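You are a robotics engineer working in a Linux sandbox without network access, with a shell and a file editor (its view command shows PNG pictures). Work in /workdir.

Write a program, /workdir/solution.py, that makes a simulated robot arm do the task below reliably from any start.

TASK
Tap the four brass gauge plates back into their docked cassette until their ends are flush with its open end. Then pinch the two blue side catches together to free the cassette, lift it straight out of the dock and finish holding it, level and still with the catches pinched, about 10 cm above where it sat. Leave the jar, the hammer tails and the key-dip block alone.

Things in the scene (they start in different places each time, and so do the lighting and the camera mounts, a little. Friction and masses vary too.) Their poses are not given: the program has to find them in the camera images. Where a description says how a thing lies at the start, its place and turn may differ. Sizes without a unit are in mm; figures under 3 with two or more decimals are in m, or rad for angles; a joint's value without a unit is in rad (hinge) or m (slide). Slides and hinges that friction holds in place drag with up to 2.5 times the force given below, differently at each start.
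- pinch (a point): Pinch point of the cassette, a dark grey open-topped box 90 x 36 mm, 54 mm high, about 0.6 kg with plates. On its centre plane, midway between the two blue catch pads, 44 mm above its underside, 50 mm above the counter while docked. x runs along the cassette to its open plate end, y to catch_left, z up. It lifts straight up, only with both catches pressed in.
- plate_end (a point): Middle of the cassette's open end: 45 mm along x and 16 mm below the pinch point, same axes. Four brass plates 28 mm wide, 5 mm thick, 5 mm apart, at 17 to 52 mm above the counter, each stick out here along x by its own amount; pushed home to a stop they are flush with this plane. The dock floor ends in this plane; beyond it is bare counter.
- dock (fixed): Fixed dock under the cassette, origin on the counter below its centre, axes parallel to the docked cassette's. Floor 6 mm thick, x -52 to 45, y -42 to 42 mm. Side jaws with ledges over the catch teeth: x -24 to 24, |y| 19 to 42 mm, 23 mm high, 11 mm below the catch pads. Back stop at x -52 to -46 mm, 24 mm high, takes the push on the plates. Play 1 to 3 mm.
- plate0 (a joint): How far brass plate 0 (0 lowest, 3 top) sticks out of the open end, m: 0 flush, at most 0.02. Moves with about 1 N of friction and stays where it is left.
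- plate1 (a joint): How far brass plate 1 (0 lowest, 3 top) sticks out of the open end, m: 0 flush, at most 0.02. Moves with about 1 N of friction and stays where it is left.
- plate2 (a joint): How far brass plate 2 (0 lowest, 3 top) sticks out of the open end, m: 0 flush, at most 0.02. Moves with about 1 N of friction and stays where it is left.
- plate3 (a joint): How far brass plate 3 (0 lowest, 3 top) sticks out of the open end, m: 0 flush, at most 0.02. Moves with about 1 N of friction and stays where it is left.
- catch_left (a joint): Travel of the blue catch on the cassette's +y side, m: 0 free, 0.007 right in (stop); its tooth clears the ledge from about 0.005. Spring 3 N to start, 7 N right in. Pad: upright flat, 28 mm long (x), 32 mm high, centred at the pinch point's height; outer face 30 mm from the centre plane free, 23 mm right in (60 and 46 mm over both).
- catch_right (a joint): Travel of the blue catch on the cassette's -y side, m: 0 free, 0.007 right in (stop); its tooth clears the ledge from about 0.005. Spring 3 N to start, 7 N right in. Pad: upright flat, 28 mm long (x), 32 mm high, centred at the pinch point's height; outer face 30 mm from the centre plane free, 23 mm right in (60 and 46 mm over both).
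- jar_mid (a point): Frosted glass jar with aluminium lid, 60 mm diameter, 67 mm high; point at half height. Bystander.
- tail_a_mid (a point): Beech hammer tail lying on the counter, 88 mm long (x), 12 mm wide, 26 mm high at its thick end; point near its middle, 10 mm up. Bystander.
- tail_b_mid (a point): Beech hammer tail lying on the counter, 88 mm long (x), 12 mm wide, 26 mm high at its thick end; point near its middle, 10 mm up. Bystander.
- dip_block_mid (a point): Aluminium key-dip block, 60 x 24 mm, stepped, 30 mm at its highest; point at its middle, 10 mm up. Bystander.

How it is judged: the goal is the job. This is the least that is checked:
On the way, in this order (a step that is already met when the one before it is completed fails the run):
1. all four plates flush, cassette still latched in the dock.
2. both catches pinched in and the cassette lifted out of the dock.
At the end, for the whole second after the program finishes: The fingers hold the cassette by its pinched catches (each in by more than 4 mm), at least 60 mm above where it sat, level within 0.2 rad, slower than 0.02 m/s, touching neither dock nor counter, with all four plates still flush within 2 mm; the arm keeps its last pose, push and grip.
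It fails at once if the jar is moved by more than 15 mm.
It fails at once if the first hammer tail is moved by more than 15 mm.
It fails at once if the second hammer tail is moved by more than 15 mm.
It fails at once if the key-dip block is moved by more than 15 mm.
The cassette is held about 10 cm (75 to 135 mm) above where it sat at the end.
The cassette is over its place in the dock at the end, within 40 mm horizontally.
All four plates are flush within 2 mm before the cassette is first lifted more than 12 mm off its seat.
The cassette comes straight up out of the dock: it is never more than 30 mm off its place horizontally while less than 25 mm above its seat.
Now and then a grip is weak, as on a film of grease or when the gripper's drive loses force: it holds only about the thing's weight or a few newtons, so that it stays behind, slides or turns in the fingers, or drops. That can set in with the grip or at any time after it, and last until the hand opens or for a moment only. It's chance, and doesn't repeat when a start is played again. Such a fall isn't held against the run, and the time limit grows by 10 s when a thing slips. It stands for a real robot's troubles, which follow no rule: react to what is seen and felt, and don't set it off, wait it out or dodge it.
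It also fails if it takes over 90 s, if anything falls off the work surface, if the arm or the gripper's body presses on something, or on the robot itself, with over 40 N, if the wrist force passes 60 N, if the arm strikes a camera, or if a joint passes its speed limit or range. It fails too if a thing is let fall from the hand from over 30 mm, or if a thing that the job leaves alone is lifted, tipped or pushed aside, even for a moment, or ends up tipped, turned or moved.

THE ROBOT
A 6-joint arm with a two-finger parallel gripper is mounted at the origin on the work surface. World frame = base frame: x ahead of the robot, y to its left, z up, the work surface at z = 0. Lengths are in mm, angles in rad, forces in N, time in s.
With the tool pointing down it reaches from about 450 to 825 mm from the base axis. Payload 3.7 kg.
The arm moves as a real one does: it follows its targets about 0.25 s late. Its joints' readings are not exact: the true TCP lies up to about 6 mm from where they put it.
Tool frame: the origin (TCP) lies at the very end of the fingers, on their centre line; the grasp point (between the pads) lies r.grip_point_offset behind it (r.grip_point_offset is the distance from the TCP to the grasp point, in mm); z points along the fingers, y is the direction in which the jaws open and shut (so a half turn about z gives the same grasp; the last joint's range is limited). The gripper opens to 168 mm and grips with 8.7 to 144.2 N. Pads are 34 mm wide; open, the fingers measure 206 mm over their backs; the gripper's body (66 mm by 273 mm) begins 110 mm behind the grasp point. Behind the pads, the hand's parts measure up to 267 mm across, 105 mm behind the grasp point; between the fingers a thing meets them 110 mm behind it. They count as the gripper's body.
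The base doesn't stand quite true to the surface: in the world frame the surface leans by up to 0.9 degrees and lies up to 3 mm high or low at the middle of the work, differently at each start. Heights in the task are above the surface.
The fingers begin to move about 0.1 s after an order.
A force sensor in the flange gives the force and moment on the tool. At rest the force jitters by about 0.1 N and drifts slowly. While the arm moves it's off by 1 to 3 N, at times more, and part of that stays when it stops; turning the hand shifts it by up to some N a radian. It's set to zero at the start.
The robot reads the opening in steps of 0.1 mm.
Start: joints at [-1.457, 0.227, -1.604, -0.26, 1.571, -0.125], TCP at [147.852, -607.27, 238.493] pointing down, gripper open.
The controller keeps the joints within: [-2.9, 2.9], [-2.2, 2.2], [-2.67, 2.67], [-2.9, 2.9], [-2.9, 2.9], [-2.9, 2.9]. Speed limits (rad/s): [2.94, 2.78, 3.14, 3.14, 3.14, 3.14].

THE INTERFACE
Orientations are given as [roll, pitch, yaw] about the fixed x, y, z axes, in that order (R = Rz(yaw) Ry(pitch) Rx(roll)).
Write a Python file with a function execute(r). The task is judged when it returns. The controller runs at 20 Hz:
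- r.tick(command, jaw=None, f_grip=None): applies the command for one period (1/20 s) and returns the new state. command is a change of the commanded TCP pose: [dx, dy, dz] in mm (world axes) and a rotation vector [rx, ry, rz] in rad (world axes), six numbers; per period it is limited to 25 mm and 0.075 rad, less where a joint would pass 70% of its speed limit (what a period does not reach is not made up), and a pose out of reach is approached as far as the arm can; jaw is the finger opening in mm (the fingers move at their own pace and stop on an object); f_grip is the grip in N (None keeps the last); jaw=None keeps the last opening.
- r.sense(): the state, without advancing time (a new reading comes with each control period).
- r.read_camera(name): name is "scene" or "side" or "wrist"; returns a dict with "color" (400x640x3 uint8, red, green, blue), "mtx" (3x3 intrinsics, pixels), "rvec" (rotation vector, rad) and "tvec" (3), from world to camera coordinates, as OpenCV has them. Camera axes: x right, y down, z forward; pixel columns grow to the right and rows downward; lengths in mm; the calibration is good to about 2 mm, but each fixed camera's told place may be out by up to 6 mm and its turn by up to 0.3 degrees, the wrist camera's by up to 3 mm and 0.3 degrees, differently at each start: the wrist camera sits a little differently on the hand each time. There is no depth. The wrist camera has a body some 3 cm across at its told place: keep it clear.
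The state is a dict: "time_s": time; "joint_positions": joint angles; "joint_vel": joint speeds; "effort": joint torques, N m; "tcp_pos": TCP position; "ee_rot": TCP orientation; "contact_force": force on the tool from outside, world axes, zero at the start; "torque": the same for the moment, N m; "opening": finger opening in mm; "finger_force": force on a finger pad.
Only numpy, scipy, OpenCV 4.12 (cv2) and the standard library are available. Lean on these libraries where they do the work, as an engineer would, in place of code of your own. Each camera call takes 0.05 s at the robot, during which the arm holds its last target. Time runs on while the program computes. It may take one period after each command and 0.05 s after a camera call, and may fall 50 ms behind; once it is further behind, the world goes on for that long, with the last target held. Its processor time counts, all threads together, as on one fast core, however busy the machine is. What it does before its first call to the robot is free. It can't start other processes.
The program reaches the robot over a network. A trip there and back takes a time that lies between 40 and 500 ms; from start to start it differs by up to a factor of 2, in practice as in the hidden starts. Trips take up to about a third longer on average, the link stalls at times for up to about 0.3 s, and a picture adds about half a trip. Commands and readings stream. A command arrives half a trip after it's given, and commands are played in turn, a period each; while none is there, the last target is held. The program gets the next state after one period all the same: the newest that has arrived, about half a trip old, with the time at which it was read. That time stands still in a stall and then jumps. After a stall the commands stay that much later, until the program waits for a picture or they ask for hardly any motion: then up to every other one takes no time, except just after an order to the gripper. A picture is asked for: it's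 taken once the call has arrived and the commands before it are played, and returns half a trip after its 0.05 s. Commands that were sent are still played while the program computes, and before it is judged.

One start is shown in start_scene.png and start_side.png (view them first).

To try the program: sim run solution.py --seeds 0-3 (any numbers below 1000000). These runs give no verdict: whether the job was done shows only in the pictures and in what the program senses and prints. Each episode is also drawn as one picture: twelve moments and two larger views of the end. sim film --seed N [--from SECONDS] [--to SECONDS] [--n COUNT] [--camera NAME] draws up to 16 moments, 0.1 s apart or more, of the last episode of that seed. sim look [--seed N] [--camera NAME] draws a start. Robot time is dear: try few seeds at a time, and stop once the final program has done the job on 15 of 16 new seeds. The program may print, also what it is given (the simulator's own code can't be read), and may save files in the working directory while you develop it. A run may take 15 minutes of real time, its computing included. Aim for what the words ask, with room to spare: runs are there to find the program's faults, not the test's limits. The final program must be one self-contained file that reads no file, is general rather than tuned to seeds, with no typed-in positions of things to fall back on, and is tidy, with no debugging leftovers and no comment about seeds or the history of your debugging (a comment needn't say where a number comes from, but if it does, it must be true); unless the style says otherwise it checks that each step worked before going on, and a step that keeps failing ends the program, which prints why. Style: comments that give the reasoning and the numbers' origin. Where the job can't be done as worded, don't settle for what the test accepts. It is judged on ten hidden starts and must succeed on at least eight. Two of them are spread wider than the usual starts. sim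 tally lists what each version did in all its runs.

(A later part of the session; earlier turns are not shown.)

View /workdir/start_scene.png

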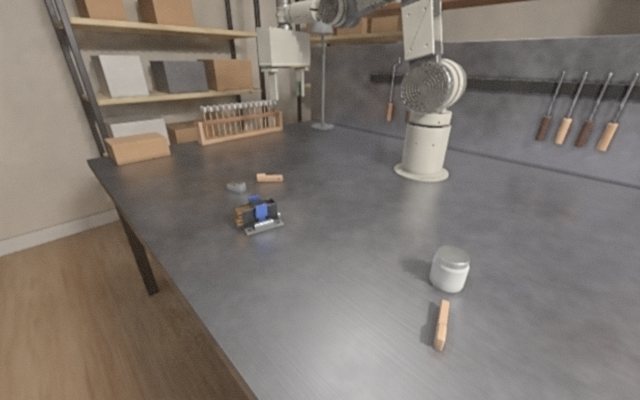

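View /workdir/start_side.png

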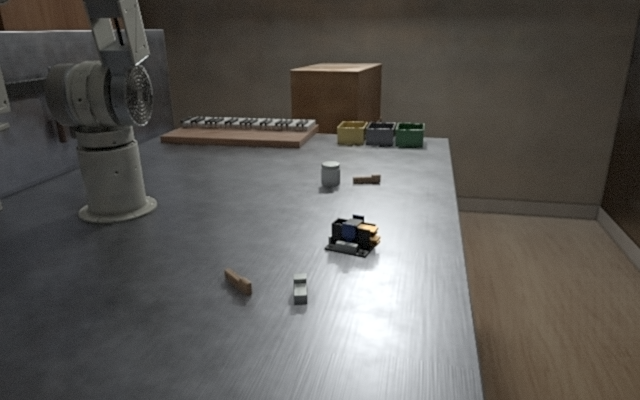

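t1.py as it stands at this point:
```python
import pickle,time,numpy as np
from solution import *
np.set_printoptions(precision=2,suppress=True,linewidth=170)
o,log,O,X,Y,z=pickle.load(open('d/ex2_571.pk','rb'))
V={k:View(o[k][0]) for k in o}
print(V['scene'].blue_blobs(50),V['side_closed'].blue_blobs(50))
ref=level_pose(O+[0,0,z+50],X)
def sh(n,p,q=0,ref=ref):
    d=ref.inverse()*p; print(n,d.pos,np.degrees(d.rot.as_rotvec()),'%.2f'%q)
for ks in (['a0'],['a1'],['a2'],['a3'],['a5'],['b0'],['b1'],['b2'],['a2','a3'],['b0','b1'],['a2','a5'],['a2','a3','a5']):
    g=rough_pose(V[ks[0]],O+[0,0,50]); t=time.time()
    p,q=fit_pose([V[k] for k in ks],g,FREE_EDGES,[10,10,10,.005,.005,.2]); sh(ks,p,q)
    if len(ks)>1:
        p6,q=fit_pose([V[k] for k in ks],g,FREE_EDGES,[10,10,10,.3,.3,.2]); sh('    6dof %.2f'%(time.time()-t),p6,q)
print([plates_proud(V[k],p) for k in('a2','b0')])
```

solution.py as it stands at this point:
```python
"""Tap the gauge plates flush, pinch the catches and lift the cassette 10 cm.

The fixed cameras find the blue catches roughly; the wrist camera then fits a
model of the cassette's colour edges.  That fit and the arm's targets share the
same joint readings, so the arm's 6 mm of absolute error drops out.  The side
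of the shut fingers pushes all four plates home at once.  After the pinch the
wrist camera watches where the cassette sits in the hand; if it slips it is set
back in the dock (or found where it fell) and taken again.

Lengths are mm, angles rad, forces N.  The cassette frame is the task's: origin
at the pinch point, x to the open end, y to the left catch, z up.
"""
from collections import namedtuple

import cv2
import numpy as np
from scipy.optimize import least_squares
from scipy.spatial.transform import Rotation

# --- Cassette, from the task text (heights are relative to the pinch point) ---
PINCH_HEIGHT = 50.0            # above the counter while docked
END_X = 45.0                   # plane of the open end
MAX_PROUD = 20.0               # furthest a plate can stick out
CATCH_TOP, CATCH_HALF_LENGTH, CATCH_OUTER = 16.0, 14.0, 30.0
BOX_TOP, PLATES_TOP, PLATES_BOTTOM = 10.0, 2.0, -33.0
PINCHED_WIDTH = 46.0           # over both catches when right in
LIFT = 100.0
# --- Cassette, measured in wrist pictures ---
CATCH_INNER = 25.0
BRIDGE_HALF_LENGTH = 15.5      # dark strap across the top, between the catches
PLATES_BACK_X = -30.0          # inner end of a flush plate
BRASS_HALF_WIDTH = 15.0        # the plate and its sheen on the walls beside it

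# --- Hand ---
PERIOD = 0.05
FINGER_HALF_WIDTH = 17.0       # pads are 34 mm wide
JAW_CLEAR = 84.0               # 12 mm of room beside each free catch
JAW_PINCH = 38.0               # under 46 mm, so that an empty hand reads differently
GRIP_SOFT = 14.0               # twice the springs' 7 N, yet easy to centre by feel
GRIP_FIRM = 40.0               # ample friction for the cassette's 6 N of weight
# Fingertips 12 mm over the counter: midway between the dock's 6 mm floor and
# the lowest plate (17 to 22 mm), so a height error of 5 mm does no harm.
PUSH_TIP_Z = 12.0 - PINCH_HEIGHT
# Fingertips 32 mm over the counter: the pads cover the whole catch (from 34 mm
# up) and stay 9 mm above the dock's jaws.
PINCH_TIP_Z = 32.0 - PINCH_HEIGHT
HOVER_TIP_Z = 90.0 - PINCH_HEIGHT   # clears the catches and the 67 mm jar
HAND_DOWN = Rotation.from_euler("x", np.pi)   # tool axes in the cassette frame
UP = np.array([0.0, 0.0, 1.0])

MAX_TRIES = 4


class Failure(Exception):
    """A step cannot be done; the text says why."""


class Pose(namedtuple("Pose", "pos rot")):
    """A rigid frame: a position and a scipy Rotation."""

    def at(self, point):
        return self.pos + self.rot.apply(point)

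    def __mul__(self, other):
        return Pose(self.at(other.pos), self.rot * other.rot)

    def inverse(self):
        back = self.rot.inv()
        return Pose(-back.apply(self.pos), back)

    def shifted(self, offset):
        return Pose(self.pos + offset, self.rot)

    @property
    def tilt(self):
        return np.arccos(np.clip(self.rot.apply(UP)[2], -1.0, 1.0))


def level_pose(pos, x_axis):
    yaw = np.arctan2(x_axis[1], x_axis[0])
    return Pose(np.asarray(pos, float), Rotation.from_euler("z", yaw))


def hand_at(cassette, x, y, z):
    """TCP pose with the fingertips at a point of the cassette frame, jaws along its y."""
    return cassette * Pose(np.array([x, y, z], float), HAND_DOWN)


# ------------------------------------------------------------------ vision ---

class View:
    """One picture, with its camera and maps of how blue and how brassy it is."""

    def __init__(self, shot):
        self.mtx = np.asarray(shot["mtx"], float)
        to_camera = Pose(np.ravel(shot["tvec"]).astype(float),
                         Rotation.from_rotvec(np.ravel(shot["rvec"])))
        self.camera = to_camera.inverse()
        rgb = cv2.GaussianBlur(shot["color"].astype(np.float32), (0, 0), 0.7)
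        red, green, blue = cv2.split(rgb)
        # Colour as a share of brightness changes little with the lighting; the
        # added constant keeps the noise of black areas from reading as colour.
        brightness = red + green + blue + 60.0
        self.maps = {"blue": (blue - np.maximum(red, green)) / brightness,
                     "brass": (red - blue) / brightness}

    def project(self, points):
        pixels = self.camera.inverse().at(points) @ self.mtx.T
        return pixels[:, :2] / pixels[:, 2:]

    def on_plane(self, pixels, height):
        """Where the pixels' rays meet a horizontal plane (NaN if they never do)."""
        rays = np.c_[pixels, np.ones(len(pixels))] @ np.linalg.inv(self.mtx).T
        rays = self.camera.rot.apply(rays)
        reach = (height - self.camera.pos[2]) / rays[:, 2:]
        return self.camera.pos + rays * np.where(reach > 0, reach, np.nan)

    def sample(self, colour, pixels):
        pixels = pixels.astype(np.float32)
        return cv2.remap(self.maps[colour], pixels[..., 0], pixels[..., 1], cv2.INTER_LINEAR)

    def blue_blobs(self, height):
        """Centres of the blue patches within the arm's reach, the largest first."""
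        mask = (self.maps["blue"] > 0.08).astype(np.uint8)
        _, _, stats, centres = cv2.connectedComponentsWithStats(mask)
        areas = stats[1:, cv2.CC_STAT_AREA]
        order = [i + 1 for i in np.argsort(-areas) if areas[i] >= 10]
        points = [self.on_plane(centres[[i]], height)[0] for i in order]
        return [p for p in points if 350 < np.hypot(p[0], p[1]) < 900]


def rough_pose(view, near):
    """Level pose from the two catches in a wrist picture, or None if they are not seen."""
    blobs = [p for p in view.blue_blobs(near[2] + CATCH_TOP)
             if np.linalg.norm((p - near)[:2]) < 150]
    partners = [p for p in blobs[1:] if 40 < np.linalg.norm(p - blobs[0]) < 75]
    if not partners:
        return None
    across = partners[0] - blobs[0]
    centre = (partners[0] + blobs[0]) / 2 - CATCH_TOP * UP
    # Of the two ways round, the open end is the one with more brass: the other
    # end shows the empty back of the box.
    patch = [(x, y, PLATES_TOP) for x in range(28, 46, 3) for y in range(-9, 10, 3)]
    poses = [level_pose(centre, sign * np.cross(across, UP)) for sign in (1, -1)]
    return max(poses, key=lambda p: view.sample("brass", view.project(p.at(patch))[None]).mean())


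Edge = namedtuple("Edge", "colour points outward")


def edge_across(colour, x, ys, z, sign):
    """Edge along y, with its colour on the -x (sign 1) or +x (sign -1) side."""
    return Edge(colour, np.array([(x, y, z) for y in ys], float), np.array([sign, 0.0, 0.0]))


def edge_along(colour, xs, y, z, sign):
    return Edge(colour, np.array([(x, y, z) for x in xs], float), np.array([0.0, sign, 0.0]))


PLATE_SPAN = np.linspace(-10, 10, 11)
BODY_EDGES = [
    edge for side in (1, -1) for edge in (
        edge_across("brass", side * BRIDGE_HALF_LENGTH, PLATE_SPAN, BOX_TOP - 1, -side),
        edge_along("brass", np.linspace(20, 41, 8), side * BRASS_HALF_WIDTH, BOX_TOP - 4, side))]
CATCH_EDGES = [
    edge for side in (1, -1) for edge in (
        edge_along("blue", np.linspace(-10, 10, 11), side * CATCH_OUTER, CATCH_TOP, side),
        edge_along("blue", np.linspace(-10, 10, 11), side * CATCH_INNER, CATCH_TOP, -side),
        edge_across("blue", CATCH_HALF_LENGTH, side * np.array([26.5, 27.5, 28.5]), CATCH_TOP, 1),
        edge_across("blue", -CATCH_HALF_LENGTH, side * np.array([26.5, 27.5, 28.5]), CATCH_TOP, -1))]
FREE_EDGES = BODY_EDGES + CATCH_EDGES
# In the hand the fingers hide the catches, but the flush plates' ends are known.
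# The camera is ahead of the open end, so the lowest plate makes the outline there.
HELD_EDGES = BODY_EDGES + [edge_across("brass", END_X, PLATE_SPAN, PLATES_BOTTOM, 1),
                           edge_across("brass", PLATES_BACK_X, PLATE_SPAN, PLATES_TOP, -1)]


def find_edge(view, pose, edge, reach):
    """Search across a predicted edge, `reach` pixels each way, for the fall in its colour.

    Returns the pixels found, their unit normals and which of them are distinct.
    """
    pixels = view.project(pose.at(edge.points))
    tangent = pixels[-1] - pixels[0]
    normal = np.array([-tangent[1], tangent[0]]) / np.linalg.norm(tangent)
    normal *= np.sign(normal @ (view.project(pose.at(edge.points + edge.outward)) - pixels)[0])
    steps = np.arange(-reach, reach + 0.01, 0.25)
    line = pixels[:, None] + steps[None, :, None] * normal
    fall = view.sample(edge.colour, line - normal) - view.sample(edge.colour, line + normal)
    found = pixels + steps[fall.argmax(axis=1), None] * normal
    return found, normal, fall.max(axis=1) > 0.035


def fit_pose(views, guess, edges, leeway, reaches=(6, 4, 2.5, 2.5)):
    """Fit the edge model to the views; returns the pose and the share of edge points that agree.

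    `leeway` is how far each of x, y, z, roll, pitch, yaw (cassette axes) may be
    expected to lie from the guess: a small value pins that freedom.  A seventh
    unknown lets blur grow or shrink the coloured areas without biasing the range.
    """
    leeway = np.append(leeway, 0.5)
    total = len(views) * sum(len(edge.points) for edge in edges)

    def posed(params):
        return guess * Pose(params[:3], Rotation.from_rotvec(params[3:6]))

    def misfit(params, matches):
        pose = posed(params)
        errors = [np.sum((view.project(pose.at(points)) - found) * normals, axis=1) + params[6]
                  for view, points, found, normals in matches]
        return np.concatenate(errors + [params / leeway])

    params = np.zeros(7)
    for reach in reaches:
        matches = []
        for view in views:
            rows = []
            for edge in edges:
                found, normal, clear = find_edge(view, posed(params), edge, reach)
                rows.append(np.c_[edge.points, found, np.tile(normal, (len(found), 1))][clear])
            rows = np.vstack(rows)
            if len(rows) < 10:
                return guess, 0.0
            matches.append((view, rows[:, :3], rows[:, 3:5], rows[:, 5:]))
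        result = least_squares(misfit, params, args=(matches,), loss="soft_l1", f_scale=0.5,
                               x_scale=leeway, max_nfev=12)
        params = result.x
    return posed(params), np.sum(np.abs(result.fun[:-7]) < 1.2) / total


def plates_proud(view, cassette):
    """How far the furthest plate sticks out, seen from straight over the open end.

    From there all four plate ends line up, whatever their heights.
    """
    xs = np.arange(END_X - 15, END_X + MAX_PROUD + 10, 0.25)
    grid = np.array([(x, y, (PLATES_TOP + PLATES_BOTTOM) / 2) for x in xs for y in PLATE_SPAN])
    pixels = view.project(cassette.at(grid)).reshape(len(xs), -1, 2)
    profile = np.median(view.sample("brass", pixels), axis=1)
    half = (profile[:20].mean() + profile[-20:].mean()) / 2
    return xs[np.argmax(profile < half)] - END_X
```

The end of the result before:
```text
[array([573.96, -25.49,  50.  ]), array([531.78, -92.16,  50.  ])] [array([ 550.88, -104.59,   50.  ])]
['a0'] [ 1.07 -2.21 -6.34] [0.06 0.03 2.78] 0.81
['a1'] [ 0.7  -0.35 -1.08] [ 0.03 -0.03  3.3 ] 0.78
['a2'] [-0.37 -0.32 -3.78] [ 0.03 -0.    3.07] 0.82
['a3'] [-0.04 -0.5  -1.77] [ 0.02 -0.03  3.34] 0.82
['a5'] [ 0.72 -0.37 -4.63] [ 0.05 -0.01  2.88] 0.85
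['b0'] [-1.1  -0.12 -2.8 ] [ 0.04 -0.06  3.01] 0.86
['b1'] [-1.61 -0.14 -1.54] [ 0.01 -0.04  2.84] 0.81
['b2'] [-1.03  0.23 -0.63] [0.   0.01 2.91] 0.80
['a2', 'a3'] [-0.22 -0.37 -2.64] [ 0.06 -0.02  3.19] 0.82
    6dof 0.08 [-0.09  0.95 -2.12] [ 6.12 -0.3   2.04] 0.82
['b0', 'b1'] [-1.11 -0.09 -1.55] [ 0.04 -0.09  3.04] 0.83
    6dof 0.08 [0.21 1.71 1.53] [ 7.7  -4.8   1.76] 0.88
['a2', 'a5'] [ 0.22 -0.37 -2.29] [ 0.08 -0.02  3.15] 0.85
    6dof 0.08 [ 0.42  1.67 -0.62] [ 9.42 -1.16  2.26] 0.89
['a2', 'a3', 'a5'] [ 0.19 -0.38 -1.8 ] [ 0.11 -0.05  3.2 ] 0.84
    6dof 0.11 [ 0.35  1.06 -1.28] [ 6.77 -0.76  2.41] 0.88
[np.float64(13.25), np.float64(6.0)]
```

```bash
cd /workdir; cat > ov.py <<'E'
import numpy as np,cv2
from solution import *
def overlay(shot,pose,edges,w=130,S=5):
    v=View(shot); c=np.round(v.project(pose.at([[5,0,0]]))[0]).astype(int)-w//2
    big=cv2.copyMakeBorder(shot['color'],200,200,200,200,0)
    im=cv2.resize(big[c[1]+200:c[1]+w+200,c[0]+200:c[0]+w+200,::-1],None,fx=S,fy=S,interpolation=cv2.INTER_CUBIC)
    im=(255*(im/255)**.7).astype('u1'); res=[]
    for e in edges:
        f,n,ok=find_edge(v,pose,e,2.5); p=v.project(pose.at(e.points))
        res.append(np.median((f-p)@n))
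        for a,b,k in zip(p,f,ok):
            cv2.circle(im,tuple(((a-c+.5)*S).astype(int).tolist()),1,(0,255,0),-1)
            if k: cv2.circle(im,tuple(((b-c+.5)*S).astype(int).tolist()),1,(0,0,255),-1)
    return im,np.array(res)
E
cat >> t1.py <<'E'
from ov import *
I=[]
for k in ['a2','a3','a5','a4']:
    im,res=overlay(o[k][0],p,FREE_EDGES);I.append(im);print(k,res)
for k in ['b3','b4']:
    g=p.shifted([0,0,100 if k=='b4' else 0])
    h,q=fit_pose([V[k]],g,HELD_EDGES,[5,2,10,.005,.2,.02]); sh(k,h,q,g)
    im,res=overlay(o[k][0],h,HELD_EDGES,w=162,S=4);I.append(cv2.resize(im,(650,650)));print(k,res)
cv2.imwrite('m.png',np.vstack([np.hstack(I[:3]),np.hstack(I[3:])]))
E
python3 t1.py | tail -8
```

View /workdir/m.png

```text
a2 [ 0.25  1.37 -0.5   0.13 -0.25  1.    0.    0.   -0.5   0.   -0.75  0.5 ]
a3 [ 0.5   1.5   0.25  1.25  0.    0.25  0.75  2.   -0.25 -0.25  1.25  2.25]
a5 [-0.25  1.    0.75 -0.25  0.25  1.25  0.75 -0.25 -0.25  0.   -0.25  0.  ]
a4 [-1.5   0.38  0.75  1.63  0.25  1.5   0.75 -0.5   1.   -0.25  1.25  2.5 ]
b3 [ 1.33 -0.74  4.83] [-0.   -6.93  0.08] 0.82
b3 [-0.75 -0.12 -0.75  0.5  -0.75 -0.75]
b4 [ 1.33 -1.63  4.33] [-0.02 -6.74 -0.45] 0.87
b4 [-0.75 -0.87 -0.75 -0.75 -0.75 -0.75]
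```

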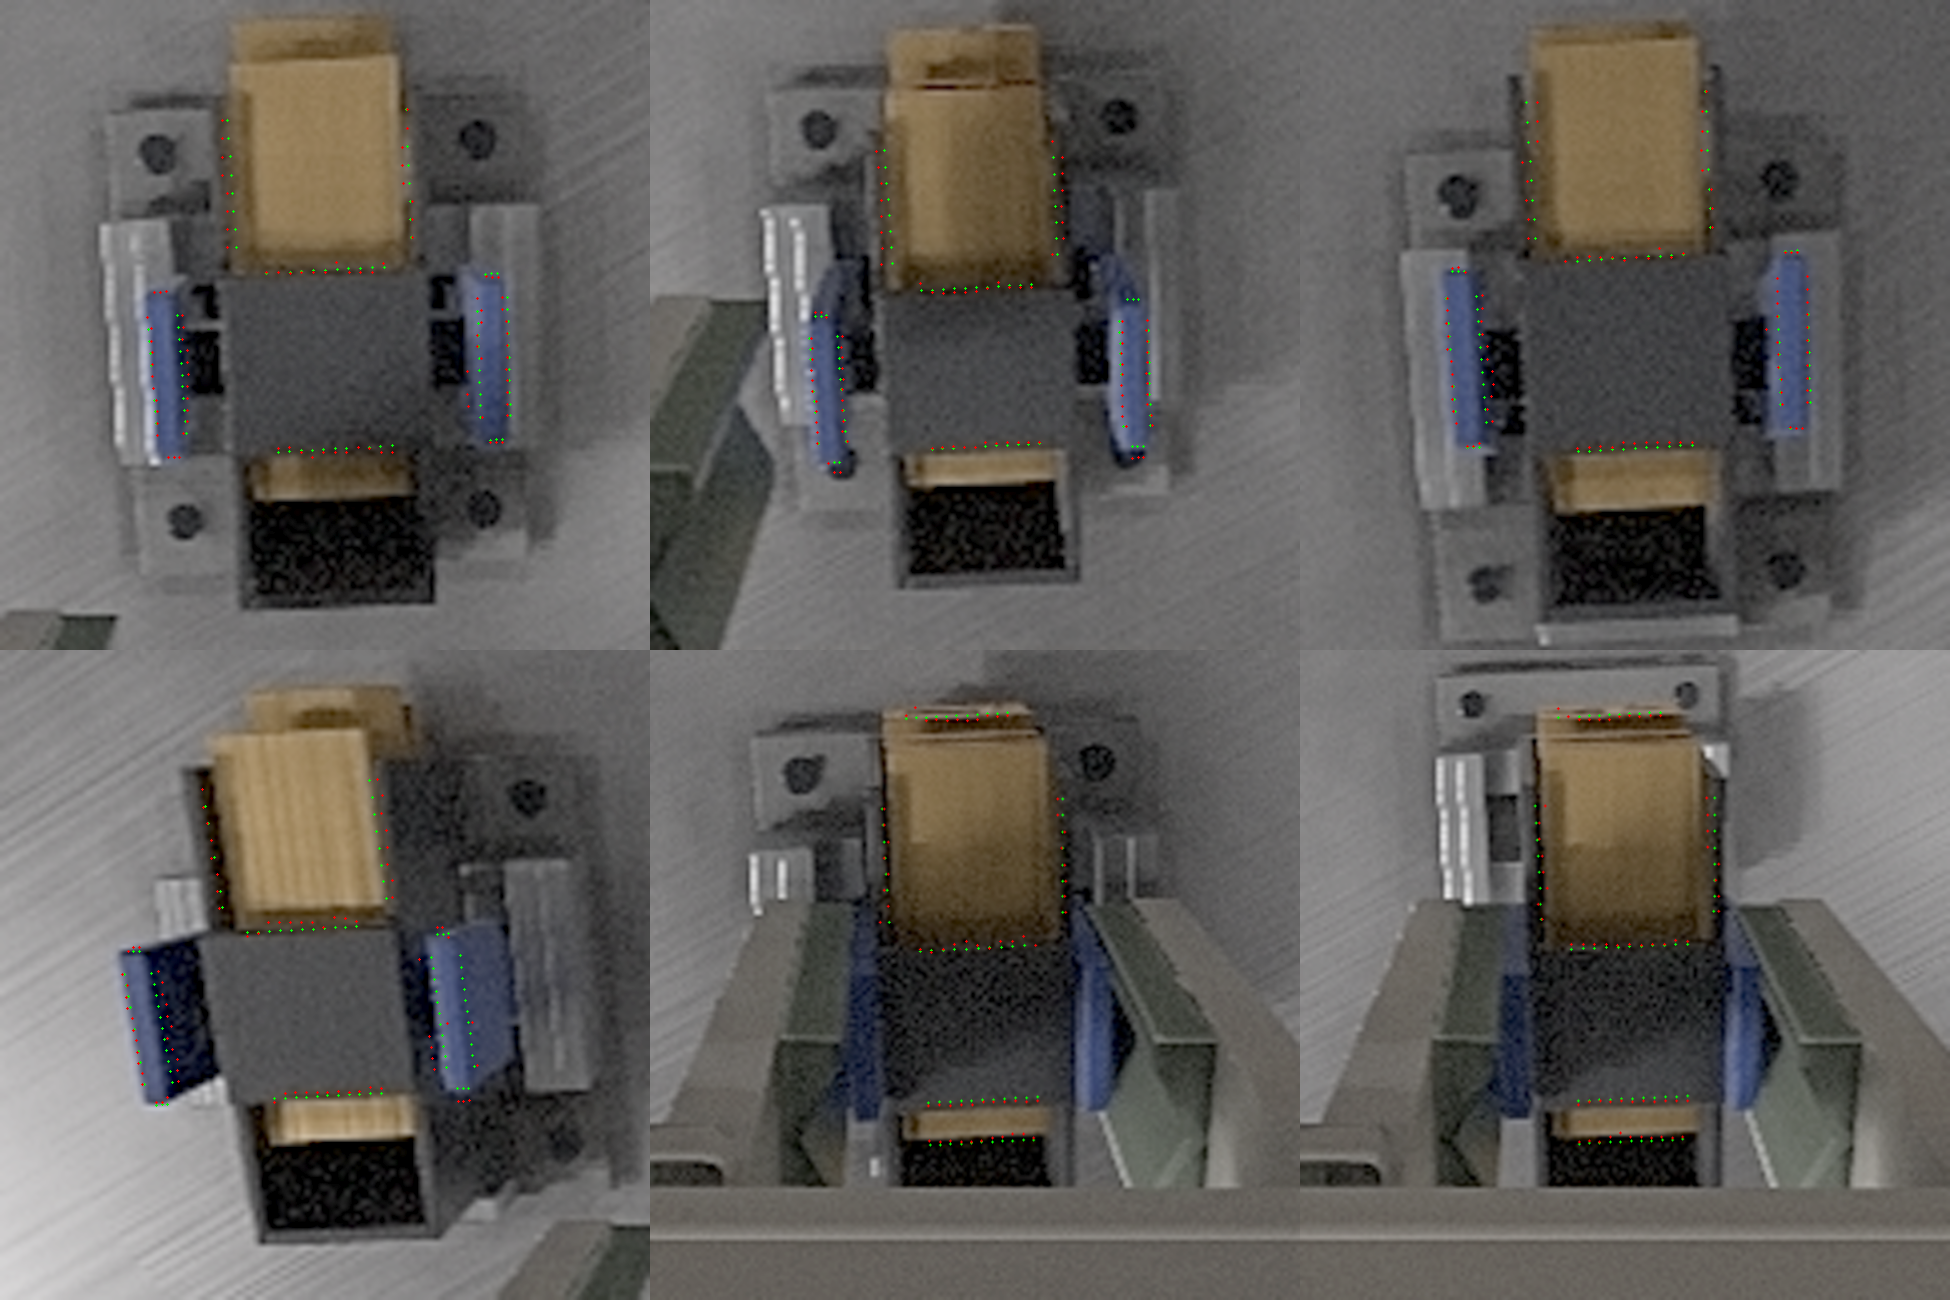

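```bash
cd /workdir; python3 - <<'E'
s=open('solution.py').read()
s=s.replace('''"brass": (red - blue) / brightness}
''','''"brass": (red - blue) / brightness}
        import os
        k=float(os.environ.get('K',0)); m=np.median(brightness)
        self.maps0=self.maps
        self.maps={c:v*brightness/(brightness+k*m)*(1+k) for c,v in self.maps.items()}
''').replace('mask = (self.maps["blue"]','mask = (self.maps0["blue"]')
s=s.replace('''            for edge in edges:
                found''','''            for edge in edges:
                sight = posed(params).inverse().at(view.camera.pos) - edge.points.mean(axis=0)
                if edge.colour == "blue" and sight @ edge.outward > 0.15 * sight[2]:
                    continue
                found''')
open('soltmp.py','w').write(s)
E
sed 's/from solution/from soltmp/; /from ov/,$d; s/\[.a2.,.a3.,.a5.\])/["a2","a3","a5"],["a2","a4"],["a2","a3","a4"])/' t1.py > t2.py; for k in 0 1 10; do echo K $k; K=$k python3 t2.py | tail -n +2; done
```

```text
K 0
['a0'] [ 1.2  -1.81 -5.35] [0.06 0.02 2.59] 0.69
['a1'] [ 0.7  -0.35 -1.08] [ 0.03 -0.03  3.3 ] 0.78
['a2'] [-0.37 -0.32 -3.78] [ 0.03 -0.    3.07] 0.82
['a3'] [-0.06 -0.55 -1.76] [ 0.01 -0.04  3.43] 0.79
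['a5'] [ 0.72 -0.37 -4.63] [ 0.05 -0.01  2.88] 0.85
['b0'] [-1.1  -0.12 -2.8 ] [ 0.04 -0.06  3.01] 0.86
['b1'] [-1.65 -0.16 -1.54] [ 0.01 -0.06  3.02] 0.77
['b2'] [-1.4   0.28 -1.31] [-0.01 -0.01  2.64] 0.74
['a2', 'a3'] [-0.29 -0.39 -2.69] [ 0.06 -0.04  3.23] 0.82
    6dof 0.07 [ 0.01  1.36 -1.93] [ 7.54 -0.98  1.84] 0.76
['b0', 'b1'] [-1.07 -0.08 -1.43] [ 0.04 -0.11  3.01] 0.80
    6dof 0.08 [0.02 2.18 1.36] [ 9.29 -3.74  1.32] 0.71
['a2', 'a5'] [ 0.22 -0.37 -2.29] [ 0.08 -0.02  3.15] 0.85
    6dof 0.09 [ 0.4   1.62 -0.77] [ 9.   -1.18  2.38] 0.79
['a2', 'a3', 'a5'] [ 0.16 -0.38 -1.76] [ 0.13 -0.06  3.24] 0.83
    6dof 0.11 [ 0.54  1.46 -1.04] [ 8.28 -1.74  2.27] 0.77
['a2', 'a4'] [ 0.17 -0.13 -2.71] [ 0.06 -0.01  2.79] 0.64
    6dof 0.08 [ 0.39 -0.95 -0.73] [-4.85  0.47  3.64] 0.57
['a2', 'a3', 'a4'] [ 0.11 -0.35 -2.05] [ 0.05 -0.01  2.94] 0.66
    6dof 0.10 [-0.19  0.73 -3.3 ] [ 4.82 -0.25  2.07] 0.66
[np.float64(13.5), np.float64(6.25)]
K 1
['a0'] [ 1.38 -0.93 -2.3 ] [0.08 0.05 2.87] 0.76
['a1'] [ 0.08 -0.13 -3.3 ] [0.02 0.02 3.11] 0.86
['a2'] [-0.42  0.02 -3.79] [0.01 0.02 3.03] 0.89
['a3'] [-0.36 -0.02 -2.12] [-0.01  0.02  2.75] 0.82
['a5'] [ 0.41 -0.07 -3.11] [ 0.03 -0.04  2.84] 0.87
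['b0'] [-1.52  0.24 -3.45] [ 0.02 -0.02  2.97] 0.89
['b1'] [-1.98  0.3  -2.89] [0.   0.03 1.92] 0.82
['b2'] [-1.87  0.39 -1.64] [-0.01  0.    2.69] 0.63
['a2', 'a3'] [-0.22 -0.05 -2.09] [0.02 0.03 3.02] 0.88
    6dof 0.08 [-0.25  0.84 -1.69] [4.57 0.54 2.28] 0.82
['b0', 'b1'] [-1.58  0.26 -2.59] [0.01 0.01 2.57] 0.85
    6dof 0.07 [-0.65  1.61  0.21] [ 6.38 -2.11  1.66] 0.81
['a2', 'a5'] [ 0.12 -0.03 -1.85] [ 0.06 -0.02  2.9 ] 0.87
    6dof 0.08 [ 0.33  0.92 -0.42] [ 5.4  -0.99  2.59] 0.85
['a2', 'a3', 'a5'] [ 0.07 -0.03 -1.49] [ 0.05 -0.02  2.89] 0.88
    6dof 0.11 [ 0.3   0.63 -0.82] [ 3.92 -0.83  2.56] 0.82
['a2', 'a4'] [-0.04  0.15 -3.19] [-0.04  0.15  2.33] 0.71
    6dof 0.08 [-0.62 -0.31 -2.31] [-2.02  3.94  2.87] 0.74
['a2', 'a3', 'a4'] [-0.16 -0.03 -2.45] [-0.07  0.57  2.55] 0.73
    6dof 0.09 [-0.58 -0.37 -2.05] [-2.2   3.34  2.99] 0.67
[np.float64(13.75), np.float64(6.25)]
K 10
['a0'] [ 1.14 -1.27 -1.69] [0.08 0.05 3.93] 0.70
['a1'] [ 0.03  0.05 -1.77] [0.01 0.04 3.18] 0.88
['a2'] [-0.13  0.27 -2.56] [-0.    0.03  3.13] 0.85
['a3'] [-0.76  0.33 -2.21] [-0.01  0.05  2.48] 0.81
['a5'] [-0.01  0.15 -1.63] [ 0.01 -0.03  2.57] 0.85
['b0'] [-1.62  0.55 -2.07] [0.01 0.02 2.83] 0.88
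['b1'] [-2.81  0.57 -3.64] [0.   0.05 1.29] 0.77
['b2'] [-2.29  0.45 -1.49] [0.02 0.01 2.63] 0.44
['a2', 'a3'] [-0.23  0.3  -1.66] [-0.04  0.12  2.79] 0.85
    6dof 0.07 [-0.41 -0.65 -0.75] [-4.73  2.9   3.89] 0.75
['b0', 'b1'] [-1.84  0.57 -1.93] [0.01 0.09 2.43] 0.80
    6dof 0.10 [-2.03 -0.84 -0.81] [-7.11  3.49  3.87] 0.71
['a2', 'a5'] [-0.01  0.21 -1.89] [ 0.04 -0.    2.93] 0.88
    6dof 0.09 [-0.06  0.69 -1.88] [2.34 0.01 2.6 ] 0.88
['a2', 'a3', 'a5'] [-0.12  0.24 -1.38] [0.   0.06 2.78] 0.84
    6dof 0.11 [-0.51  0.26 -1.58] [0.23 1.81 2.72] 0.84
['a2', 'a4'] [-0.18  0.32 -2.47] [-0.03  0.52  2.56] 0.73
    6dof 0.07 [-0.79  0.09 -1.97] [-0.76  4.3   2.96] 0.75
['a2', 'a3', 'a4'] [-0.45  0.26 -2.17] [-0.09  1.46  2.63] 0.75
    6dof 0.09 [-0.9   0.04 -1.96] [-1.1   4.37  2.99] 0.76
[np.float64(14.25), np.float64(6.25)]
```

```bash
cd /workdir; python3 - <<'E'
import pickle,numpy as np
o,log,O,X,Y,z=pickle.load(open('d/ex2_571.pk','rb'))
q=np.array([s['joint_positions'] for _,_,s in log]);p=np.array([s['tcp_pos'] for _,_,s in log]);r=np.hypot(p[:,0],p[:,1])
i=r.argmin();print(r[i],q[i],p[i])
from scipy.optimize import least_squares
def fk(k,q2,q3):
    a=q2+k[4];b=q2-q3+k[5]
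    return np.array([k[0]+k[2]*np.sin(a)+k[3]*np.sin(b),k[1]+k[2]*np.cos(a)+k[3]*np.cos(b)])
R=least_squares(lambda k:(fk(k,q[:,1],q[:,2])-[r,p[:,2]]).ravel(),[150,0,350,350,0,0]);print(R.x,np.abs(R.fun).max())
for rr in(350,380,400,430,460,750,800,830):
  for zz in (12,90): print(rr,zz,least_squares(lambda a:fk(R.x,*a)-[rr,zz],[.3,-1.8]).x)
E
```

```text
446.36602223855067 [-0.24356919 -0.06531855 -2.41926337 -0.78427331  1.57035166  0.28057236] [445.32712982 -30.43638046 100.52137266]
[ 2.35630485e+02 -2.46252325e+00  3.31702675e+02  3.24472410e+02
  3.46832135e-03 -4.84652325e-03] 1.9920020556785403
350 12 [ 0.10879281 -2.79738486]
350 90 [-0.40962161 -2.69832942]
380 12 [ 0.16800125 -2.704522  ]
380 90 [-0.26826752 -2.62167551]
400 12 [ 0.20515466 -2.6419895 ]
400 90 [-0.187829   -2.56726913]
430 12 [ 0.25908303 -2.54712639]
430 90 [-0.08171513 -2.48183465]
460 12 [ 0.31194449 -2.4507786 ]
460 90 [ 0.01200126 -2.39255579]
750 12 [ 0.87849998 -1.34719052]
750 90 [ 0.74840256 -1.30717981]
800 12 [ 1.01340257 -1.07798047]
800 90 [ 0.89867374 -1.03324023]
830 12 [ 1.11124067 -0.88212561]
830 90 [ 1.00673361 -0.83045574]
```

```bash
cd /workdir; python3 - <<'E'
s=open('solution.py').read()
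a=s.index("        # Colour as a share of brightness"); b=s.index("    def project")
s=s[:a]+'''        # Colour is scaled mostly by the whole picture's brightness.  Scaling each
        # pixel by its own alone would let shadows and noise pull the edges about.
        brightness = red + green + blue + 60.0
        scale = (brightness + 2 * np.median(brightness[::4, ::4])) / 3
        self.maps = {"blue": (blue - np.maximum(red, green)) / scale,
                     "brass": (red - blue) / scale}

'''+s[b:]
s=s.replace('self.maps["blue"] > 0.08','self.maps["blue"] > 0.06')
a=s.index("def fit_pose"); b=s.index("def plates_proud")
s=s[:a]+'''def usable_edges(view, pose):
    """A catch's top edge makes no colour step when the blue face below it is in sight."""
    camera = pose.inverse().at(view.camera.pos)
    return BODY_EDGES + [edge for edge in CATCH_EDGES
                         if (camera - edge.points[0]) @ edge.outward < 0.15 * camera[2]]


def fit_pose(views, guess, may_lean):
    """Fit the edge model to the views; returns the pose and the share of edge points that agree.

    The unknowns are a shift, a turn, and a margin in pixels by which blur grows
    or shrinks the coloured areas, which would otherwise bias the range.  Each is
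    weakly tied to the guess; roll and pitch are pinned unless `may_lean`.
    """
    lean = 0.15 if may_lean else 1e-4
    leeway = np.array([10, 10, 10, lean, lean, 0.2, 0.5])

    def posed(params):
        return guess * Pose(params[:3], Rotation.from_rotvec(params[3:6]))

    def misfit(params, matches):
        pose = posed(params)
        errors = [np.sum((view.project(pose.at(points)) - found) * normals, axis=1) + params[6]
                  for view, points, found, normals in matches]
        return np.concatenate(errors + [params / leeway])

    params = np.zeros(7)
    for reach in (8, 6, 4, 2.5, 2.5):
        pose, matches, sought = posed(params), [], 0
        for view in views:
            rows = []
            for edge in usable_edges(view, pose):
                found, normal, clear = find_edge(view, pose, edge, reach)
                rows.append(np.c_[edge.points, found, np.tile(normal, (len(found), 1))][clear])
                sought += len(found)
            rows = np.vstack(rows)
            if len(rows) < 10:
                return guess, 0.0
            matches.append((view, rows[:, :3], rows[:, 3:5], rows[:, 5:]))
        result = least_squares(misfit, params, args=(matches,), loss="soft_l1", f_scale=0.5,
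                               x_scale=leeway, max_nfev=12)
        params = result.x
    return posed(params), np.sum(np.abs(result.fun[:-7]) < 1.5) / sought


def held_marks(view, cassette):
    """Where the crosswise brass edges lie, in pixels from where `cassette` would put them."""
    marks = []
    for edge in HELD_EDGES:
        found, normal, _ = find_edge(view, cassette, edge, 10)
        marks.append(np.median((found - view.project(cassette.at(edge.points))) @ normal))
    return np.array(marks)


'''+s[b:]
a=s.index("FREE_EDGES ="); b=s.index("def find_edge")
s=s[:a]+'''# In the hand the fingers hide the catches.  These edges remain, and all move in
# the picture if the cassette slides or turns between the pads.  The camera is
# ahead of the open end, so the lowest plate makes the outline there.
HELD_EDGES = [edge_across("brass", END_X, PLATE_SPAN, PLATES_BOTTOM, 1),
              edge_across("brass", BRIDGE_HALF_LENGTH, PLATE_SPAN, BOX_TOP - 1, -1),
              edge_across("brass", -BRIDGE_HALF_LENGTH, PLATE_SPAN, BOX_TOP - 1, 1)]


'''+s[b:]
s=s.replace("PLATES_BACK_X = -30.0          # inner end of a flush plate\n","")
s=s.replace("GRIP_FIRM = 40.0","GRIP_FIRM = 30.0")
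s=s.replace("clear, fall.max","clear, fall.max").replace("fall.max(axis=1) > 0.035","fall.max(axis=1) > 0.025")
s+='''

# --------------------------------------------------------------------- arm ---

class Arm:
    """Smooth, guarded moves.  Readings trail the commands by up to about a second."""

    def __init__(self, robot):
        self.robot = robot
        self.state = robot.sense()
        self.target = self.pose
        self.force_zero = np.zeros(3)

    @property
    def pose(self):
        return Pose(np.array(self.state["tcp_pos"], float),
                    Rotation.from_euler("xyz", self.state["ee_rot"]))

    @property
    def force(self):
        return np.asarray(self.state["contact_force"]) - self.force_zero

    @property
    def opening(self):
        return self.state["opening"]

    @property
    def time(self):
        return self.state["time_s"]

    def step(self, target, **gripper):
        turn = (target.rot * self.target.rot.inv()).as_rotvec()
        self.state = self.robot.tick([*(target.pos - self.target.pos), *turn], **gripper)
        self.target = target

    def hold(self, seconds):
        """Keep the target until the readings have advanced by `seconds`; returns the mean force."""
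        until, forces = self.time + seconds, []
        while self.time < until:
            self.step(self.target)
            forces.append(self.force)
        return np.mean(forces, axis=0)

    def tare(self):
        """The force reading shifts with every move and turn, so zero it before feeling."""
        self.force_zero = self.force_zero + self.hold(0.2)

    def set_jaws(self, opening, grip=None):
        self.step(self.target, jaw=opening, f_grip=grip)

    def wait_jaws(self, done, seconds=2.5):
        """Wait until done(opening); says whether it came about."""
        until = self.time + seconds
        while not done(self.opening) and self.time < until:
            self.step(self.target)
        return done(self.opening)

    def settle(self, tolerance=1.2, abort=None):
        """Wait until the readings show the arm at rest at its target."""
        until = self.time + 2.0
        while self.time < until:
            if abort and abort():
                return False
            if (np.linalg.norm(self.pose.pos - self.target.pos) < tolerance
                    and np.abs(self.state["joint_vel"]).max() < 0.01 * tolerance):
                return True
            self.step(self.target)
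        if np.linalg.norm(self.pose.pos - self.target.pos) > tolerance + 4:
            raise Failure("the arm cannot get to its target")
        return True

    def follow(self, path, seconds, abort=None):
        """Play path(0..1) with a gentle start and stop; False if abort() cut it short."""
        ticks = max(4, int(np.ceil(seconds / PERIOD)))
        for share in (1 - np.cos(np.linspace(0, np.pi, ticks + 1)[1:])) / 2:
            if abort and abort():
                return False
            self.step(path(share))
        return True

    def move(self, goal, speed=150.0, tolerance=1.2, abort=None):
        """Go straight to `goal` at a mean `speed` and come to rest; False if aborted."""
        start = self.target
        shift, turn = goal.pos - start.pos, (goal.rot * start.rot.inv()).as_rotvec()

        def path(share):
            return Pose(start.pos + share * shift, Rotation.from_rotvec(share * turn) * start.rot)

        seconds = max(np.linalg.norm(shift) / speed, np.linalg.norm(turn) / 0.6)
        return self.follow(path, seconds, abort) and self.settle(tolerance, abort)

    def swing(self, goal):
        """Go to `goal` on an arc round the base: a straight line could pass too near it."""
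        def polar(pose):
            bearing = np.arctan2(pose.pos[1], pose.pos[0])
            hand_x = Rotation.from_euler("z", -bearing).apply(pose.rot.apply([1, 0, 0]))
            return np.array([np.hypot(*pose.pos[:2]), bearing, pose.pos[2],
                             np.arctan2(hand_x[1], hand_x[0])])

        start, change = polar(self.target), polar(goal) - polar(self.target)

        def path(share):
            radius, bearing, _, twist = start + share * change
            height = start[2] + share ** 3 * change[2]      # stay high until nearly there
            return Pose(np.array([radius * np.cos(bearing), radius * np.sin(bearing), height]),
                        Rotation.from_euler("z", bearing + twist) * HAND_DOWN)

        # 0.55 rad/s on average keeps each period's step well inside 25 mm and 0.075 rad.
        self.follow(path, max(abs(change[1]), abs(change[1] + change[3]), 0.8) / 0.55)
        self.settle(3.0)

    def press(self, direction, travel, force):
        """Advance until `force` resists; False if nothing does within `travel`.

        Stopping on the reading alone would come a second late.  Instead the target
        never leads the measured position by more than PRESS_LEAD, so the arm's
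        stiffness caps the force however slow the link is.
        """
        start, sent, until = self.target, 0.0, self.time + 12.0
        while self.time < until:
            if -self.force @ direction > force:
                return True
            reached = (self.pose.pos - start.pos) @ direction
            if reached > travel:
                break
            sent = max(sent, min(sent + 0.4, reached + PRESS_LEAD))
            self.step(start.shifted(sent * direction))
        return False

    def look(self, camera="wrist"):
        view = View(self.robot.read_camera(camera))
        self.step(self.target)
        return view


# -------------------------------------------------------------------- task ---

class Job:
    def __init__(self, robot):
        self.arm = Arm(robot)
        self.camera_in_hand = None
        self.seat = None                # the cassette's pose when docked
        # Felt minus seen position, in cassette axes: the wrist camera's mounting error.
        self.sight_error = np.zeros(3)

    def run(self):
        cassette = self.find_cassette()
        proud = np.inf                  # push once in any case: it also measures the open end
        for _ in range(MAX_TRIES):
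            if self.is_seated(cassette):
                cassette = self.make_flush(cassette, proud)
                if self.pinch(cassette) and self.lift(cassette):
                    return
            elif self.pinch(cassette) and self.raise_clear():
                self.put_back()
            cassette, proud = self.find_again()
        raise Failure(f"the cassette was still not held after {MAX_TRIES} tries")

    # --- finding ---

    def find_cassette(self):
        blobs = (self.arm.look("scene").blue_blobs(PINCH_HEIGHT)
                 or self.arm.look("side").blue_blobs(PINCH_HEIGHT))
        if not blobs:
            raise Failure("neither fixed camera shows the blue catches")
        near = blobs[0]
        self.arm.set_jaws(JAW_CLEAR + 30)
        self.arm.swing(hand_at(level_pose(near, near), -50, 0, 90))
        view = self.arm.look()
        self.camera_in_hand = (self.arm.pose.inverse() * view.camera).pos
        guess = rough_pose(view, near)
        if guess is None:
            raise Failure("the wrist camera does not show the two catches")
        guess, _ = fit_pose([view], guess, may_lean=False)
        # Two views 65 mm apart give the height, which one view alone does only roughly.
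        views = [self.look_from(guess, x, 0, HOVER_TIP_Z + 5) for x in (-20, END_X)]
        self.seat = self.checked_fit(views, guess, may_lean=False)
        return self.seat

    def look_from(self, cassette, x, y, tip_z):
        """Picture with the wrist camera straight above (x, y) of a level cassette."""
        ahead, aside, _ = HAND_DOWN.apply(self.camera_in_hand)
        goal = hand_at(cassette, x - ahead, y - aside, tip_z)
        outward = goal.pos * [1, 1, 0]
        radius = np.linalg.norm(outward)
        self.arm.move(goal.shifted(outward / radius * max(0.0, MIN_RADIUS - radius)), tolerance=2.5)
        return self.arm.look()

    def checked_fit(self, views, guess, may_lean):
        pose, agreement = fit_pose(views, guess, may_lean)
        if agreement < 0.5:
            raise Failure(f"the cassette's outline does not fit the pictures ({agreement:.0%})")
        return pose * Pose(self.sight_error, Rotation.identity())

    def is_seated(self, cassette):
        offset = (self.seat.inverse() * cassette).pos
        return np.abs(offset).max() < 5.0 and cassette.tilt < 0.1

    def find_again(self):
        """Let go, rise and see how the cassette lies; returns its pose and its plates' lead."""
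        arm, tip_z = self.arm, HOVER_TIP_Z + 25     # it may stand higher, on the ledges
        arm.set_jaws(JAW_CLEAR + 10, GRIP_SOFT)
        if not arm.wait_jaws(lambda opening: opening > JAW_CLEAR - 4):
            raise Failure("the fingers do not open")
        arm.move(arm.target.shifted(UP * max(0.0, self.seat.pos[2] + tip_z - arm.target.pos[2])),
                 tolerance=5.0)
        view = self.look_from(self.seat, END_X, 0, tip_z)
        guess = rough_pose(view, self.seat.pos)
        if guess is None:
            raise Failure("the cassette has fallen over or is out of sight")
        views = [view, self.look_from(guess, -20, 0, tip_z)]
        cassette = self.checked_fit(views, guess, may_lean=True)
        if self.is_seated(cassette):
            cassette = self.checked_fit(views, guess, may_lean=False)
        elif cassette.tilt > 0.7:
            raise Failure("the cassette leans too far to be pinched from above")
        return cassette, plates_proud(view, cassette * Pose(-self.sight_error, Rotation.identity()))

    # --- plates ---

    def make_flush(self, cassette, proud):
        """Push the plates home until the camera agrees; returns the cassette's pose after it."""
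        for _ in range(3):
            if proud < FLUSH_SEEN:
                return cassette
            felt = self.push_plates(cassette)
            view = self.look_from(cassette, END_X, 0, HOVER_TIP_Z)
            seen, _ = fit_pose([view], felt, may_lean=False)
            proud = plates_proud(view, seen)
            self.sight_error[0] = (seen.inverse() * felt).pos[0]
            self.seat = cassette = felt
            print(f"pushed: the plates' ends are seen {proud:+.1f} mm from the open end")
        if proud >= FLUSH_SEEN:
            raise Failure("the plates will not go flush")
        return cassette

    def push_plates(self, cassette):
        """Push with the side of the shut fingers; returns the pose corrected by the stop felt."""
        arm, inward = self.arm, cassette.rot.apply([-1, 0, 0])
        home = END_X + FINGER_HALF_WIDTH        # TCP's x with the fingers on the open end
        start = home + MAX_PROUD + 8            # 8 mm: twice the camera's worst error
        arm.set_jaws(0, GRIP_FIRM)
        arm.move(hand_at(cassette, start, 0, HOVER_TIP_Z), tolerance=4.0)
        if not arm.wait_jaws(lambda opening: opening < 3):
            raise Failure("the fingers do not shut")
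        if not self.descend(hand_at(cassette, start, 0, PUSH_TIP_Z)):
            raise Failure("something is in the way in front of the plates")
        arm.tare()
        # Up to 5 mm short of the stop only the plates' friction can resist.
        arm.move(hand_at(cassette, home + 5, 0, PUSH_TIP_Z), speed=25.0, tolerance=2.5)
        stopped = arm.press(inward, 11.0, PUSH_FORCE)
        error = cassette.inverse().at(arm.pose.pos)[0] - home
        # Back off before rising, so that the pads do not drag the cassette up.
        arm.move(hand_at(cassette, home + error + 8, 0, PUSH_TIP_Z), speed=40.0, tolerance=4.0)
        arm.move(arm.target.shifted(UP * (HOVER_TIP_Z - PUSH_TIP_Z)), tolerance=8.0)
        arm.set_jaws(JAW_CLEAR)
        if not stopped:
            raise Failure("no stop was felt behind the plates")
        return cassette.shifted(-inward * error)

    def descend(self, goal):
        """Lower the hand to `goal`; if it meets something, go back up and say so."""
        arm, start = self.arm, self.arm.target
        arm.force_zero = arm.force_zero + arm.force
        if arm.move(goal, speed=55.0, abort=lambda: np.linalg.norm(arm.force) > 12):
            return True
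        arm.move(start, tolerance=4.0)
        return False

    # --- pinch and lift ---

    def pinch(self, cassette):
        """Close on the catches, centred by feel; True once both are right in."""
        arm = self.arm
        arm.set_jaws(JAW_CLEAR)
        arm.move(hand_at(cassette, 0, 0, HOVER_TIP_Z), tolerance=2.0)
        if not self.descend(hand_at(cassette, 0, 0, PINCH_TIP_Z)):
            print("the fingers met something beside the catches")
            return False
        arm.tare()
        arm.set_jaws(JAW_PINCH, GRIP_SOFT)
        arm.wait_jaws(lambda opening: opening < 2 * CATCH_OUTER - 2)
        # Off centre, one catch bottoms first and shoves the cassette against the
        # dock, where it would bind: give way to that side force.
        sideways = cassette.rot.apply([0, 1, 0])
        for _ in range(5):
            arm.hold(0.2)
            side_force = arm.hold(0.2) @ sideways
            if abs(side_force) < 3.0:
                break
            give = np.clip(side_force / 5.0, -2.0, 2.0)
            self.sight_error[1] += give
            arm.move(arm.target.shifted(sideways * give))
            arm.hold(0.4)
        arm.set_jaws(JAW_PINCH, GRIP_FIRM)
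        until = arm.time + 1.5
        while arm.state["finger_force"] < 0.8 * GRIP_FIRM and arm.time < until:
            arm.step(arm.target)
        if not self.is_pinched():
            print(f"the catches are not pinched: the fingers are {arm.opening:.1f} mm apart")
        return self.is_pinched()

    def is_pinched(self):
        """At 48 mm each catch is in by 5 mm at least, which clears its ledge."""
        return self.has_cassette() and self.arm.opening < PINCHED_WIDTH + 2

    def has_cassette(self):
        return self.arm.opening > (JAW_PINCH + PINCHED_WIDTH) / 2

    def lift(self, cassette):
        return self.raise_clear()

    def raise_clear(self):
        """Lift the pinched cassette to its final place; after a slip, set it down and say False."""
        arm, gripped = self.arm, self.arm.target
        in_hand = hand_at(Pose(np.zeros(3), Rotation.identity()), 0, 0, PINCH_TIP_Z).inverse()
        view = arm.look()
        in_camera = view.camera.inverse() * (arm.pose * in_hand)
        marks = held_marks(view, view.camera * in_camera)

        def trouble():
            return not self.is_pinched() or np.linalg.norm(arm.force) > 35

        def rises_to(goal, speed):
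            if not arm.move(goal, speed, tolerance=2.0, abort=trouble):
                print(f"lift stopped: fingers {arm.opening:.1f} mm apart, "
                      f"{np.linalg.norm(arm.force):.0f} N on the wrist")
                return False
            view = arm.look()
            # One pixel is about 1.7 mm of sliding or 0.03 rad of turning.
            slip = np.abs(held_marks(view, view.camera * in_camera) - marks).max()
            if slip > 2.0:
                print(f"the cassette has moved in the fingers, by {slip:.1f} pixels")
            return slip <= 2.0 and self.is_pinched()

        # The first 10 mm prove the grip while the dock still guides the cassette.
        # The push left it against the back stop, so it is eased 1 mm off that.
        eased = gripped.shifted(gripped.rot.apply([1, 0, 0]))
        if not rises_to(eased.shifted(10 * UP), 15.0):
            self.lower(gripped)
            return False
        if not rises_to(hand_at(self.seat, 1, self.centring(gripped), PINCH_TIP_Z + LIFT), 55.0):
            self.put_back()
            return False
        return True

    def centring(self, gripped):
        return np.clip(self.seat.inverse().at(gripped.pos)[1], -4, 4)

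    def put_back(self):
        self.lower(hand_at(self.seat, 2, self.sight_error[1], PINCH_TIP_Z))

    def lower(self, goal):
        """Bring a cassette that is still in the hand down to `goal`; stop at once if it is lost.

        It may hang lower than it was gripped, by up to the catches' overlap with the
        pads.  For that last stretch the grip is soft, so that on landing it slides
        back up between the pads instead of loading the wrist.
        """
        arm, overlap = self.arm, CATCH_TOP - PINCH_TIP_Z

        def lost():
            return not self.has_cassette()

        arm.hold(0.3)
        if arm.target.pos[2] > goal.pos[2] + overlap:
            if not arm.move(goal.shifted(UP * overlap), 70.0, tolerance=2.5, abort=lost):
                return
        arm.set_jaws(JAW_PINCH, GRIP_SOFT)
        arm.move(goal, 25.0, tolerance=2.5, abort=lost)


def execute(r):
    try:
        Job(r).run()
        print("done: plates flush, cassette held by its catches 10 cm over the dock")
    except Failure as failure:
        print(f"stopped: {failure}")
'''
s=s.replace('''MAX_TRIES = 4
''','''MIN_RADIUS = 430.0             # nearer the base than this the elbow nears its limit
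PRESS_LEAD = 2.0
PUSH_FORCE = 16.0              # four plates drag with 10 N at most; the sensor errs by 3 N
FLUSH_SEEN = 1.6               # the camera reads the plates' ends to about 0.5 mm
MAX_TRIES = 4
''')
open('solution.py','w').write(s)
E
cat > mk.py <<'E'
import sys
s=open('solution.py').read()
inj=sys.argv[1] if len(sys.argv)>1 else ''
s+='''
_ex=execute
INJ=%r
def execute(r):
    import pickle,sys as _s
    np.set_printoptions(precision=2,suppress=True,linewidth=170)
    log=[];pics=[];ev=[]
    class R:
        grip_point_offset=r.grip_point_offset
        st=0; n=0; z0=None
        def sense(s): return r.sense()
        def tick(s,c,jaw=None,f_grip=None):
            if INJ and log:
                kind,h=INJ.split(':'); l=log[-1][1]
                if s.st==0 and 44<l['opening']<48 and l['finger_force']>20: s.st=1; s.z0=l['tcp_pos'][2]
                if s.st==1 and l['tcp_pos'][2]>s.z0+float(h):
                    s.st=2; print('INJECT',kind,l['time_s'])
                    if kind=='drop': jaw=62
                    if kind=='weak': f_grip=8.7
                    if kind=='blip': jaw=62
                elif s.st==2:
                    s.n+=1
                    if kind=='drop' and s.n==8: jaw=38
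                    if kind=='blip' and s.n==1: jaw=38
            x=r.tick(c,jaw=jaw,f_grip=f_grip)
            f=_s._getframe(1); names=[]
            while f: names.append(f.f_code.co_name); f=f.f_back
            log.append((np.array(c),x,[n for n in names[::-1] if n not in('execute','run','step','<module>')][-4:])); return x
        def read_camera(s,n):
            c=r.read_camera(n); pics.append((n,c,r.sense())); return c
    g=globals(); fp,hm=fit_pose,held_marks
    def fit(v,gs,may_lean):
        p,q=fp(v,gs,may_lean); ev.append((len(pics),p.pos,p.rot.as_quat(),q)); print(' fit t=%%.1f'%%log[-1][1]['time_s'],len(v),p.pos,np.degrees(p.rot.as_euler('xyz')),'%%.2f'%%q); return p,q
    def marks(v,c):
        m=hm(v,c); print(' marks t=%%.1f'%%log[-1][1]['time_s'],m,log[-1][1]['opening']); return m
    g['fit_pose']=fit;g['held_marks']=marks
    J=Job.__init__; js=[]
    def ini(s,rr): J(s,rr); js.append(s)
    Job.__init__=ini
    try: _ex(R())
    finally:
        g['fit_pose']=fp;g['held_marks']=hm;Job.__init__=J
        j=js[0]; nm='d/r_%%d_%%d.pk'%%(j.seat.pos[0],j.seat.pos[1]) if j.seat else 'd/r_fail.pk'
        print(nm,'sight',j.sight_error,'lat %%.2f'%%pics[0][2]['time_s'])
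        pickle.dump((log,pics,ev,(j.seat.pos,j.seat.rot.as_quat()) if j.seat else None),open(nm,'wb'))
'''%inj
open('dev.py','w').write(s)
E
cat > pl.py <<'E'
import numpy as np,pickle,sys
from scipy.spatial.transform import Rotation as Ro
np.set_printoptions(precision=1,suppress=True,linewidth=170)
log,pics,ev,(O,q)=pickle.load(open(sys.argv[1],'rb')); T=Ro.from_quat(q).inv()
p=log[0][1]['tcp_pos'].copy(); a,b,n=map(float,sys.argv[2:5])
for i,(c,s,t) in enumerate(log):
    p=p+c[:3]
    if a<=s['time_s']<=b and i%n==0: print('%.2f'%s['time_s'],T.apply(p-O),T.apply(s['tcp_pos']-O),T.apply(s['contact_force']),'%.1f %.1f'%(s['opening'],s['finger_force']),'/'.join(t))
E
python3 mk.py; sim run dev.py --seeds 3
```

```text
seed 3: ran (28.94 s)
  peaks (forces smoothed over 0.04 s; joint_speed as a share of its limit): {'wrist_N': 13.44, 'joint_speed': 0.27}
  printed:
     fit t=4.2 1 [427.81 -30.6   44.79] [ 0.    0.   -0.96] 0.99
     fit t=7.6 2 [426.92 -30.34  42.5 ] [ 0.    0.   -0.64] 0.98
    stopped: no stop was felt behind the plates
    d/r_426_-30.pk sight [0. 0. 0.] lat 0.33
seed 3 drawn, picture: /workdir/pics/film_3_3.png
1 run
```

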